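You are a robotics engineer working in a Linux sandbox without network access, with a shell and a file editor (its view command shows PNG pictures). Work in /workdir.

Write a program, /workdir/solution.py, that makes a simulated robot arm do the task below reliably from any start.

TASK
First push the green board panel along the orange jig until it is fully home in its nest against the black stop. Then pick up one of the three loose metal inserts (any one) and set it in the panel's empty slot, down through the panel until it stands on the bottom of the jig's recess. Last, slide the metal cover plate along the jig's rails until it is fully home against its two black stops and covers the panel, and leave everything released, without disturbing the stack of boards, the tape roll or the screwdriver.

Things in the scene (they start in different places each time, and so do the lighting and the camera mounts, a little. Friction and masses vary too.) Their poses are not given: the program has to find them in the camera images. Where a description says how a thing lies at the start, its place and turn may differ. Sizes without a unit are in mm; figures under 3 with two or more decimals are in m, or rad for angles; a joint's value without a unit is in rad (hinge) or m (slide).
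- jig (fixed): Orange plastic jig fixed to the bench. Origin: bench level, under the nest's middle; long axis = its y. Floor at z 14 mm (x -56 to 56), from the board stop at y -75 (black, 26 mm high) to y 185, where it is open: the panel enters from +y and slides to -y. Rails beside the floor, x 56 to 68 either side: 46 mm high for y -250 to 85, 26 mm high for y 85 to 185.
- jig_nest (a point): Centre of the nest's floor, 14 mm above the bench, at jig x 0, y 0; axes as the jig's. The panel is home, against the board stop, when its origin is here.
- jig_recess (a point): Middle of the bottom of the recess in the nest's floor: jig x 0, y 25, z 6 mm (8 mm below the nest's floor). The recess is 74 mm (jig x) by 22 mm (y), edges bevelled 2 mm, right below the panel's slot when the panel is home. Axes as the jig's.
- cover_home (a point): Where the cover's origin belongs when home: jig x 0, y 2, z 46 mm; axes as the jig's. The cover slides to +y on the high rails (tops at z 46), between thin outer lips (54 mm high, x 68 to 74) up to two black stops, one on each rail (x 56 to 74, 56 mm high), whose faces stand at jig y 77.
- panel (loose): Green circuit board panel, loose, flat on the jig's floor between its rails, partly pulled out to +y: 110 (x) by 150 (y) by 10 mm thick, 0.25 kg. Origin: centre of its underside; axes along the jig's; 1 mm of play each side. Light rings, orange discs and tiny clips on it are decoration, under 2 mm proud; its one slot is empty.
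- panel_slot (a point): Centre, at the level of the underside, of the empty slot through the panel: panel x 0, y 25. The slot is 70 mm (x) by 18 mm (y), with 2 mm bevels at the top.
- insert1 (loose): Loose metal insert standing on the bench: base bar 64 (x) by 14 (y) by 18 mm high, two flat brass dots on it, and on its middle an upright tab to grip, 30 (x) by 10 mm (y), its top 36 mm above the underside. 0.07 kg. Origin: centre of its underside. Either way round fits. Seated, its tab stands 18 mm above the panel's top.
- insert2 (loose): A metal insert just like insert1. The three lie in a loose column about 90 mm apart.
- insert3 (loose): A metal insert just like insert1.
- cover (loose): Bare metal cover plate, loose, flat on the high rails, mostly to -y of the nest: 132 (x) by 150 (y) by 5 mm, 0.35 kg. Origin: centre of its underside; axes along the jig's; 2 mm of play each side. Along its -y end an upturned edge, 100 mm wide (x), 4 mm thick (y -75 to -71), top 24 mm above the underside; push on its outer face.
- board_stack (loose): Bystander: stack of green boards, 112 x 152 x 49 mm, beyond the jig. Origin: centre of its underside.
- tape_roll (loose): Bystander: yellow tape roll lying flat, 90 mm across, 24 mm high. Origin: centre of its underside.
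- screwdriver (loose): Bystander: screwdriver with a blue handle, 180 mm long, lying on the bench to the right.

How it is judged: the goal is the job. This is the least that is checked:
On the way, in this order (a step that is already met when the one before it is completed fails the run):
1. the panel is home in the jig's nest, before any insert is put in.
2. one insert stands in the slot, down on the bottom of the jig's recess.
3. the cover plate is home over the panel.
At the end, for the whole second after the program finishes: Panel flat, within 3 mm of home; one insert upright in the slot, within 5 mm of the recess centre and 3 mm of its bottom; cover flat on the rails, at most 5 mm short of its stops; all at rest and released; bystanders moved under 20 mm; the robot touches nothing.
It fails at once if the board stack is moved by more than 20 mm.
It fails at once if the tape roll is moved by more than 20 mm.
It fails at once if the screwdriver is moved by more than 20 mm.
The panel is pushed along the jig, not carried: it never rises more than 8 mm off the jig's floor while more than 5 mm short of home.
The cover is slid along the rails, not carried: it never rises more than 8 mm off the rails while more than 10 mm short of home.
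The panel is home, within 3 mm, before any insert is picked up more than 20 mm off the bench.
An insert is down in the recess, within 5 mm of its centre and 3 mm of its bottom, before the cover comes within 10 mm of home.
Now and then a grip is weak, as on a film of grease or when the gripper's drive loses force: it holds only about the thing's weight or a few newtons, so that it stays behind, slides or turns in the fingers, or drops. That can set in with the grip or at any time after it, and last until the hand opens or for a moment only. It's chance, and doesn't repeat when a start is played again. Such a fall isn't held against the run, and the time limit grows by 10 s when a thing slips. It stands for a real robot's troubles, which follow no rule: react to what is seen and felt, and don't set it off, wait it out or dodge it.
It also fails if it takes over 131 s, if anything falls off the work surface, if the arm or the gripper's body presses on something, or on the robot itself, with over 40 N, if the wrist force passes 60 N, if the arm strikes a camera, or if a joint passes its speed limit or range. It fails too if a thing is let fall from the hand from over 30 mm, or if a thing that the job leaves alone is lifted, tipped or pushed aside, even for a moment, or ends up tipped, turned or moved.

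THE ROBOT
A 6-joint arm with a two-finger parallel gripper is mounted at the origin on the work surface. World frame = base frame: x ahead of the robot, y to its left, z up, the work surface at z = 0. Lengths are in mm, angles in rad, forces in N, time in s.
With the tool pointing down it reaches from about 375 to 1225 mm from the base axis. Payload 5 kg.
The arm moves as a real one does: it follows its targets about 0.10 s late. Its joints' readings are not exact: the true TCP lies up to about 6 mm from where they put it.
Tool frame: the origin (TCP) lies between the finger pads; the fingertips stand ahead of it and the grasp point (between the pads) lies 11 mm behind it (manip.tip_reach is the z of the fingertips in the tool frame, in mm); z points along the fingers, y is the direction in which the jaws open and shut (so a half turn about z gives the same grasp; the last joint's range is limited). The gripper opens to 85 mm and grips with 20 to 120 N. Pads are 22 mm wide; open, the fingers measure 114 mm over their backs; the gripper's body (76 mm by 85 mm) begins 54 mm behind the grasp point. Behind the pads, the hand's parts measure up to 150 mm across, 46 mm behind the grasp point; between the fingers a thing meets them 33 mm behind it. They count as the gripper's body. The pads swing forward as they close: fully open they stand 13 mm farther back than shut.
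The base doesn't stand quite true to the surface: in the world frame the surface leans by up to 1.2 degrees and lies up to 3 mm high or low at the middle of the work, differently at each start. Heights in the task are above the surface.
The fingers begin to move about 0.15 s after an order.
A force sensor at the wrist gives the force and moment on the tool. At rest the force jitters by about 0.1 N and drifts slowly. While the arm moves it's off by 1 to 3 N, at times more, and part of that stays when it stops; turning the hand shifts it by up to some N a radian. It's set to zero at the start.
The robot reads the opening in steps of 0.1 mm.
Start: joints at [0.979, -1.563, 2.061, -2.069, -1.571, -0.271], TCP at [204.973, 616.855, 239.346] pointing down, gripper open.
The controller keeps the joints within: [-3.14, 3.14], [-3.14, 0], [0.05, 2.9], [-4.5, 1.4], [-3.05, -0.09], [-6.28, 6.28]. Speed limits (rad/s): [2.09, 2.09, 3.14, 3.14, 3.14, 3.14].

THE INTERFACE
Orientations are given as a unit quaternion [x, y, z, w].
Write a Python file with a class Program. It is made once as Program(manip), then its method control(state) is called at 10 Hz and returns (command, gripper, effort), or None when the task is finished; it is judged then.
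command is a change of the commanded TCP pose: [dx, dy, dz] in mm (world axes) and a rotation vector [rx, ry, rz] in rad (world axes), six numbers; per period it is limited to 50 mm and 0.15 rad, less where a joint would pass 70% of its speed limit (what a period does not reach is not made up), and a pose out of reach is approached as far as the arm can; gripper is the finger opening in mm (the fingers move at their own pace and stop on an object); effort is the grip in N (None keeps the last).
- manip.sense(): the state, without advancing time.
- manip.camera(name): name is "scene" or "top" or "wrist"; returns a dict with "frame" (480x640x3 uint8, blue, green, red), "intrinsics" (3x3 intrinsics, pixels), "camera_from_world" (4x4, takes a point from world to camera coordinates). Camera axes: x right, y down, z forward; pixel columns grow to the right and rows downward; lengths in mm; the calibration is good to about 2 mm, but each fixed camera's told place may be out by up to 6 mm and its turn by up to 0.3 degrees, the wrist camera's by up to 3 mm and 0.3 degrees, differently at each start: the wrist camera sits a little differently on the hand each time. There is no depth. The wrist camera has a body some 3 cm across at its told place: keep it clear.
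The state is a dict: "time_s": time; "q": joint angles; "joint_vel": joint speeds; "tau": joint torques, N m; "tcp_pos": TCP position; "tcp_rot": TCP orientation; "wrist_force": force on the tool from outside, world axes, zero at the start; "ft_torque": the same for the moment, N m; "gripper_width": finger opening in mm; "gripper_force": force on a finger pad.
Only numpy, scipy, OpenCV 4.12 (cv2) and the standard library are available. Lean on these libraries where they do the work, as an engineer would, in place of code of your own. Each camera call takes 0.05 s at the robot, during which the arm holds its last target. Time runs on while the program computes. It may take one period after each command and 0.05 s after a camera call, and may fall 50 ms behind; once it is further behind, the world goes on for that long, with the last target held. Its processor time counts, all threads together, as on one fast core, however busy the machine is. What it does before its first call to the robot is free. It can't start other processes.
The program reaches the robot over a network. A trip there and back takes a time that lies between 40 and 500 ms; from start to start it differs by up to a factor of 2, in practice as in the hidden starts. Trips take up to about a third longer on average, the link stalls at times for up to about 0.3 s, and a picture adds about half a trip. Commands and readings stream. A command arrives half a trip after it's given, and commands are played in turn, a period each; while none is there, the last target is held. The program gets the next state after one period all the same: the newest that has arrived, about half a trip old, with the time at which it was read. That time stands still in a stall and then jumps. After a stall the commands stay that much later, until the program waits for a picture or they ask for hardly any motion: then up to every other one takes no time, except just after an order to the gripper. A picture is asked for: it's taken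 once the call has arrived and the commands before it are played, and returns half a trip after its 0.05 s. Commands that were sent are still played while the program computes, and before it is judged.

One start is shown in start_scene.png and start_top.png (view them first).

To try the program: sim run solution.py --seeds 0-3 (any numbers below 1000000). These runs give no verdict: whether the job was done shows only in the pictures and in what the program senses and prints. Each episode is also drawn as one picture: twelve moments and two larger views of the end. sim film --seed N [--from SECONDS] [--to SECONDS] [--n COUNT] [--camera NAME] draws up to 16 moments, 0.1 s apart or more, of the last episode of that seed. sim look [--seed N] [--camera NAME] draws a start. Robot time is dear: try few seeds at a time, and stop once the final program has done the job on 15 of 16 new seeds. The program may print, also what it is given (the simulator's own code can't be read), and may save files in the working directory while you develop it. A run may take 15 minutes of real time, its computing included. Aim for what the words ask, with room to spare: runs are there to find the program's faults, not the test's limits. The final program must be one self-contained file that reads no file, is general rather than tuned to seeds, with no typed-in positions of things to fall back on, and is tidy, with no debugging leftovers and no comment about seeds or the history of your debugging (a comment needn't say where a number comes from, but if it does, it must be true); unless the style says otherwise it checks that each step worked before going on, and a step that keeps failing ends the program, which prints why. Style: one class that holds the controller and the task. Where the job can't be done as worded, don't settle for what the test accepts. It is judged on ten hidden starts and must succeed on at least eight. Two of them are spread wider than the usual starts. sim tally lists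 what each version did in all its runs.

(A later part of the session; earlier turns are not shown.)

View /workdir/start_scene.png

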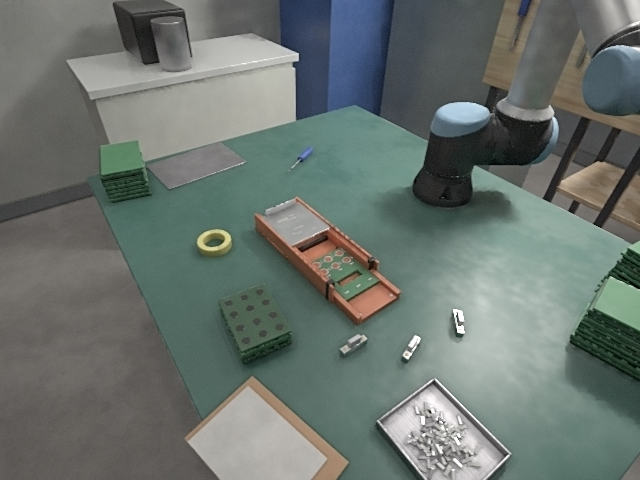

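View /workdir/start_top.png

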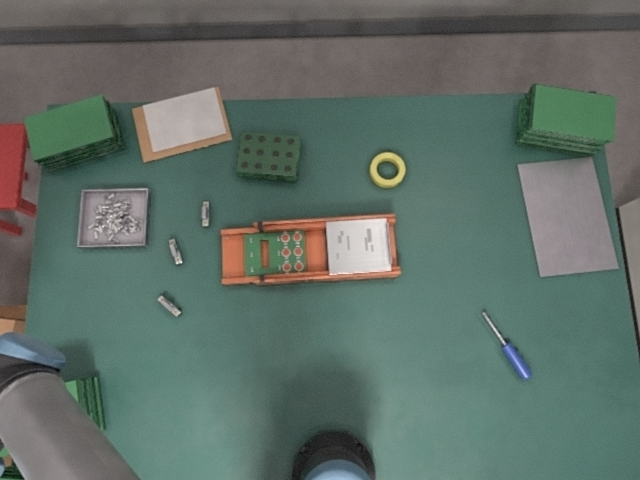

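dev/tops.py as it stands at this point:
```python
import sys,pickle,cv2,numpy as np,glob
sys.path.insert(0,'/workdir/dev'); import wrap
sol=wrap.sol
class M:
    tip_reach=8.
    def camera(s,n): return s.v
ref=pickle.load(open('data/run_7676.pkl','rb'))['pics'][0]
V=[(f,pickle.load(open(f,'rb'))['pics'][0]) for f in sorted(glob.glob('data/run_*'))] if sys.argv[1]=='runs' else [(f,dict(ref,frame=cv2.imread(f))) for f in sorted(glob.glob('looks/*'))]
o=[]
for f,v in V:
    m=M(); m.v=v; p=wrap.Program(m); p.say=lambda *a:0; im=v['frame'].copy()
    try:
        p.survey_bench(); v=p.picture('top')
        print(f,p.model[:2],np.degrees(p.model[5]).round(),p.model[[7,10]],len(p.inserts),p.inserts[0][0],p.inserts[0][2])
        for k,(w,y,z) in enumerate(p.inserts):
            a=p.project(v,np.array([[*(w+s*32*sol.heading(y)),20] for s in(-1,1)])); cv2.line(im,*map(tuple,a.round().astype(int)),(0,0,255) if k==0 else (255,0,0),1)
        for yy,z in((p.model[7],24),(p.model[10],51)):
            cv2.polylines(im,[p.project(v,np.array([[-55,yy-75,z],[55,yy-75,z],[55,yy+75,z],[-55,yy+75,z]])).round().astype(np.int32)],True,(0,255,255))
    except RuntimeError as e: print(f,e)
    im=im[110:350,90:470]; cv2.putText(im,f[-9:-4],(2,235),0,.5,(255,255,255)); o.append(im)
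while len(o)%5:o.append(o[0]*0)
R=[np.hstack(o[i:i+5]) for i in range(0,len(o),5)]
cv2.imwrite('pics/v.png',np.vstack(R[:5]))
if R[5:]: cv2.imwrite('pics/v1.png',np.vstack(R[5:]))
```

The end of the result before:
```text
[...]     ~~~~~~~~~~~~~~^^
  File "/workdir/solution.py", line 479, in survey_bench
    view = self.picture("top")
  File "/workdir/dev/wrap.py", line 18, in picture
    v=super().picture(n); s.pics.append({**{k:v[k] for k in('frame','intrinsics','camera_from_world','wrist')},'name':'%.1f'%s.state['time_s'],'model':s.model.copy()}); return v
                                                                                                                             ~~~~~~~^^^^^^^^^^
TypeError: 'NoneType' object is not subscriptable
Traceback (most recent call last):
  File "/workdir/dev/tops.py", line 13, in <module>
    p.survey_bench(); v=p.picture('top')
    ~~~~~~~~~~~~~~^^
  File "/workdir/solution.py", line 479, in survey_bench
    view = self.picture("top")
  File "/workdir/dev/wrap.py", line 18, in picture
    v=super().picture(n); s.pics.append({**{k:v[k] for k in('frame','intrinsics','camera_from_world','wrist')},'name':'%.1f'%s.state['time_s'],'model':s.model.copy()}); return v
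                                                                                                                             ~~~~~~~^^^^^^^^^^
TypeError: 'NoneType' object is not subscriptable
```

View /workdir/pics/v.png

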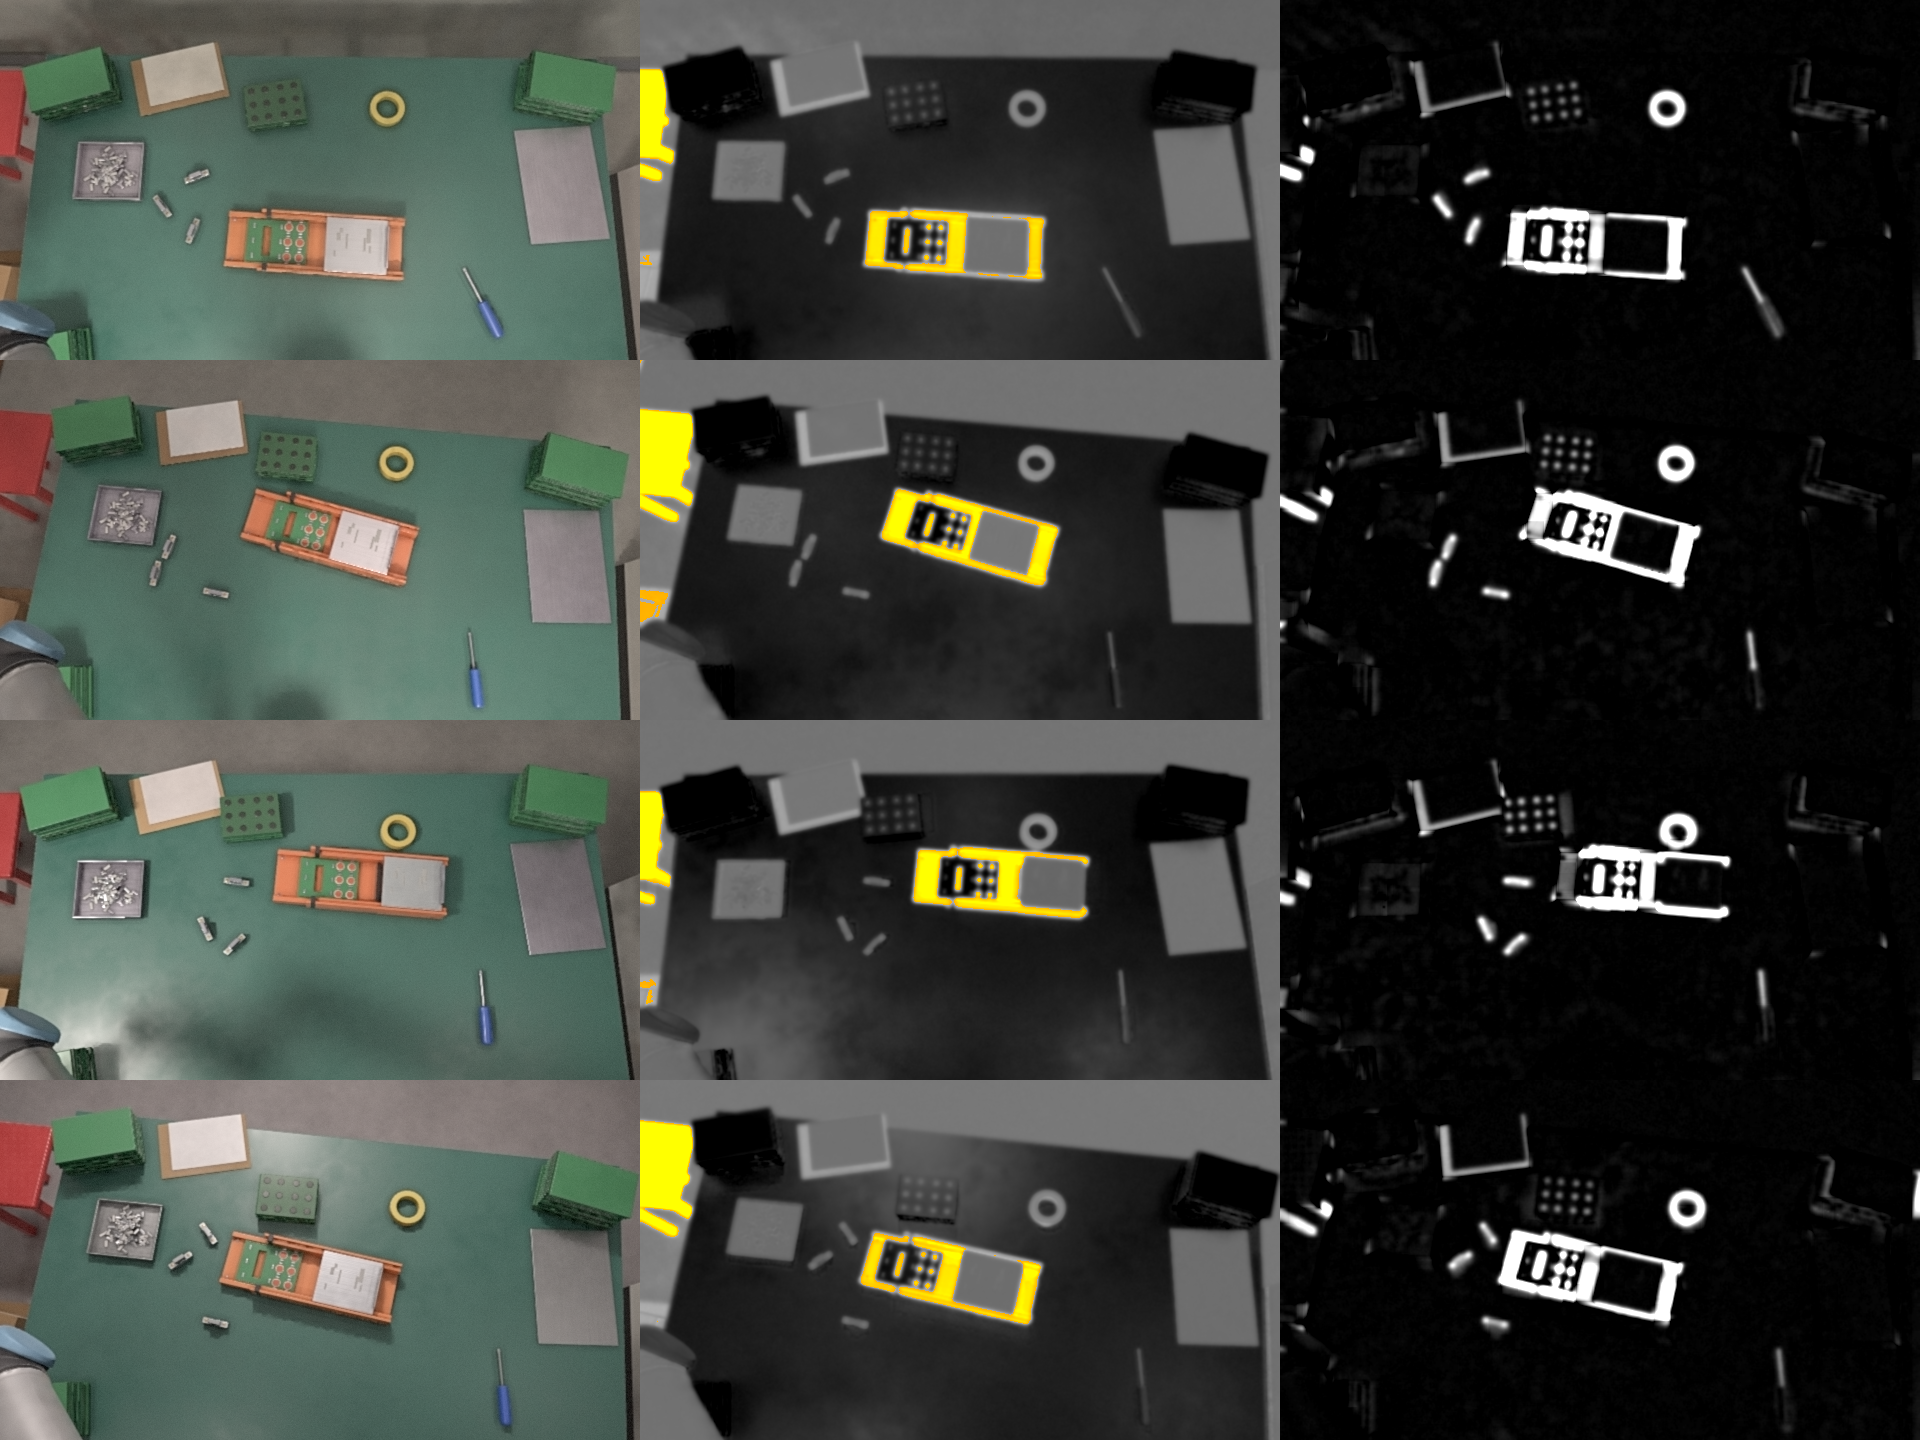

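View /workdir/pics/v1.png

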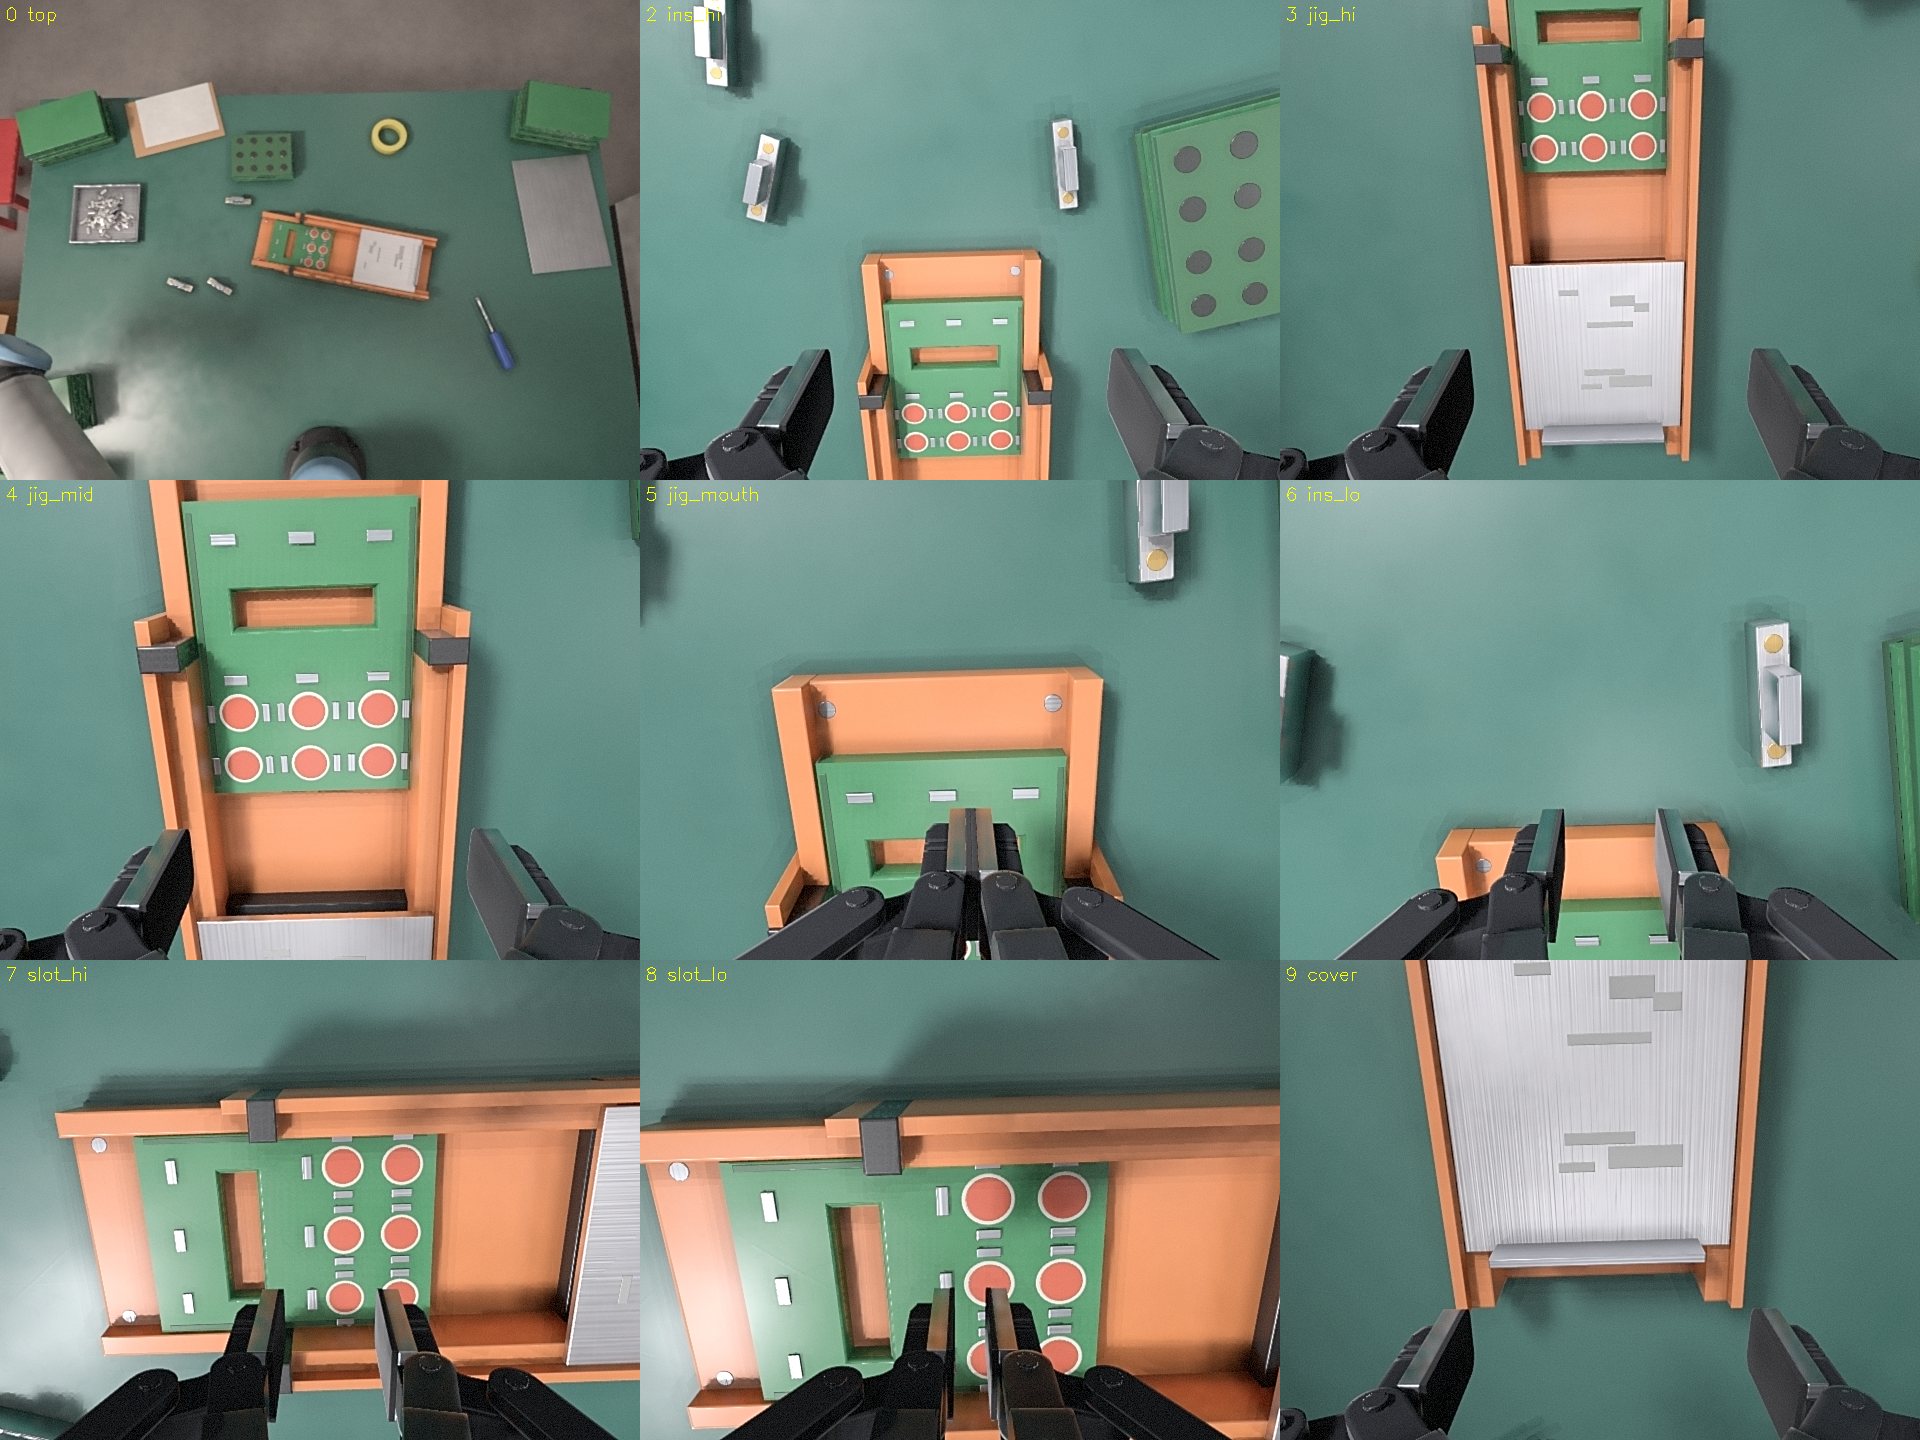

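```bash
cd /workdir; sed -i "s/p.say=lambda \*a:0;/p.say=lambda *a:0; p.state={'time_s':0};/" dev/tops.py; export OMP_NUM_THREADS=1; python3 dev/tops.py runs; python3 dev/tops.py looks
```

View /workdir/pics/v.png

View /workdir/pics/v1.png

```text
data/run_10282.pkl [436.69  43.27] -3.0 [  60.69 -133.3 ] 3 [ 12.67 270.53] 60.0
data/run_10329.pkl [552.86  83.04] -7.0 [  73.31 -128.73] 3 [ 45.71 245.23] 60.0
data/run_5359.pkl [512.78 -24.58] -12.0 [  74.35 -139.95] 4 [-135.73  248.  ] 60.0
data/run_5360.pkl [620.09  38.06] 11.0 [  50.02 -139.36] 3 [  4.89 246.  ] 60.0
data/run_7675.pkl [555.71  33.61] -10.0 [  65.86 -150.78] 3 [-19.4  245.52] 60.0
data/run_7676.pkl [546.92 -10.61] 2.0 [  50.67 -131.78] 3 [100.63 272.36] 60.0
data/run_7677.pkl [633.4  -68.79] -6.0 [  48.1  -160.06] 3 [-28.15 278.97] 60.0
data/run_7679.pkl [616.83  34.91] -11.0 [  48.19 -124.93] 3 [-145.87  352.14] 60.0
looks/100.png [549.25  99.39] -9.0 [  59.48 -133.75] 4 [-79.23 243.87] 60.0
looks/101.png [477.38 -42.81] 3.0 [  75.66 -120.06] 3 [-28.47 258.4 ] 60.0
looks/102.png [ 425.08 -100.83] -2.0 [  52.82 -118.62] 4 [ 82.   425.01] 60.0
looks/103.png [529.79  90.37] 11.0 [  34.08 -132.84] 4 [102.57 299.44] 60.0
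looks/104.png [531.17 -35.15] -8.0 [  66.79 -135.61] 3 [ 69.18 287.87] 60.0
looks/105.png [563.25  99.26] -0.0 [  40.24 -137.65] 3 [-17.13 270.12] 60.0
looks/106.png [608.82  10.49] 2.0 [  35.93 -148.64] 3 [  8.78 247.36] 60.0
looks/107.png [499.27  -9.93] 8.0 [  33.51 -153.44] 3 [-74.03 275.65] 60.0
looks/108.png [ 558.84 -118.62] -5.0 [  32.89 -144.7 ] 3 [-138.17  305.69] 60.0
looks/109.png [607.7  -39.11] -4.0 [  39.08 -139.36] 4 [ -4.48 353.23] 60.0
looks/110.png [653.77  71.98] 2.0 [  74.44 -154.53] 4 [-144.37  229.87] 60.0
looks/111.png [562.01 -61.95] 6.0 [  35.07 -145.17] 3 [ -3.1  299.64] 60.0
looks/112.png [611.55 133.7 ] -11.0 [  54.75 -149.85] 5 [-65.14 249.82] 60.0
looks/113.png [495.16 -38.18] 0.0 [  79.2  -163.72] 4 [ 21.46 254.68] 60.0
looks/114.png [ 531.48 -141.17] 6.0 [  59.56 -124.68] 4 [-81.79 392.9 ] 60.0
looks/115.png [577.52 -93.03] 10.0 [  33.69 -145.03] 3 [ 60.97 312.43] 60.0
looks/116.png [512.36 -52.71] 14.0 [  59.18 -144.14] 5 [  7.01 299.74] 60.0
looks/117.png [615.63  -0.83] -1.0 [  44.86 -151.05] 4 [-94.29 321.57] 60.0
looks/118.png [467.97  91.99] -4.0 [  31.17 -144.72] 5 [ 84.94 240.29] 60.0
looks/119.png [492.83 -59.74] -8.0 [  30.63 -138.63] 4 [-113.94  286.7 ] 60.0
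looks/120.png [592.41 -21.12] 6.0 [  57.12 -119.87] 3 [  9.57 328.69] 60.0
looks/121.png [513.84  56.39] 5.0 [  69.02 -152.13] 3 [-44.33 275.97] 60.0
looks/122.png [687.05 -77.98] -4.0 [  54.48 -124.17] 3 [-122.1   278.21] 60.0
looks/123.png [ 568.89 -103.49] -6.0 [  69.31 -128.1 ] 3 [-82.33 386.01] 60.0
looks/124.png [632.41  63.31] 8.0 [  76.13 -144.  ] 3 [-142.93  161.2 ] 60.0
looks/125.png [675.13 -88.48] -5.0 [  67.63 -146.41] 4 [-59.34 308.64] 60.0
looks/126.png [473.02 -56.67] 14.0 [  34.39 -139.53] 4 [ 64.56 314.45] 60.0
looks/127.png [488.33  -8.59] 11.0 [  58.69 -146.64] 4 [ 65.57 284.34] 60.0
looks/128.png [468.04 100.58] -1.0 [  58.91 -141.04] 4 [ 58.14 284.36] 60.0
looks/129.png [ 604.82 -100.75] 13.0 [  67.54 -122.64] 3 [ 52.07 342.5 ] 60.0
looks/130.png [ 572.77 -135.58] -2.0 [  50.98 -133.51] 3 [ -2.32 398.93] 60.0
looks/131.png [604.66  71.91] -8.0 [  78.5  -135.18] 5 [-40.84 246.37] 60.0
looks/132.png [525.65 -39.2 ] 13.0 [  59.31 -120.43] 3 [ 50.48 312.72] 60.0
looks/133.png [ 476.9 -115.1] -4.0 [  40.66 -138.62] 4 [160.04 309.49] 60.0
looks/134.png [ 490.35 -116.51] 9.0 [  68.21 -142.38] 3 [-13.96 431.51] 60.0
looks/135.png [553.04  90.2 ] 15.0 [  37.91 -126.21] 4 [ 77.   240.55] 60.0
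looks/136.png [ 585.16 -109.45] -2.0 [  54.27 -144.77] 3 [ 28.97 335.95] 60.0
looks/137.png [582.21  43.07] 6.0 [  52.81 -160.76] 3 [ 42.01 284.75] 60.0
looks/138.png [501.27  93.87] 14.0 [  58.86 -146.51] 6 [ 58.41 259.61] 60.0
looks/139.png [597.24 -73.57] -11.0 [  33.81 -126.97] 3 [-65.35 302.13] 60.0
looks/140.png [518.25 -55.16] -5.0 [  57.23 -155.87] 5 [ 28.88 297.23] 60.0
looks/141.png [649.74 -66.64] -7.0 [  58.66 -139.83] 3 [-170.7   298.43] 60.0
looks/142.png [444.54 -49.95] 14.0 [  74.58 -144.85] 5 [147.8  275.48] 60.0
looks/143.png [602.39 -10.76] 6.0 [  73.71 -144.1 ] 3 [ 76.77 251.72] 60.0
looks/144.png [464.72 -86.03] -8.0 [  33.   -141.39] 4 [-26.54 394.7 ] 60.0
looks/145.png [417.17  -6.56] -8.0 [  63.16 -150.34] 3 [ 59.18 286.73] 60.0
looks/146.png [433.17 -59.59] 5.0 [  37.4  -158.88] 4 [  4.97 415.93] 60.0
looks/147.png [613.23 -61.15] 3.0 [  43.93 -145.56] 4 [-109.22  301.86] 60.0
```

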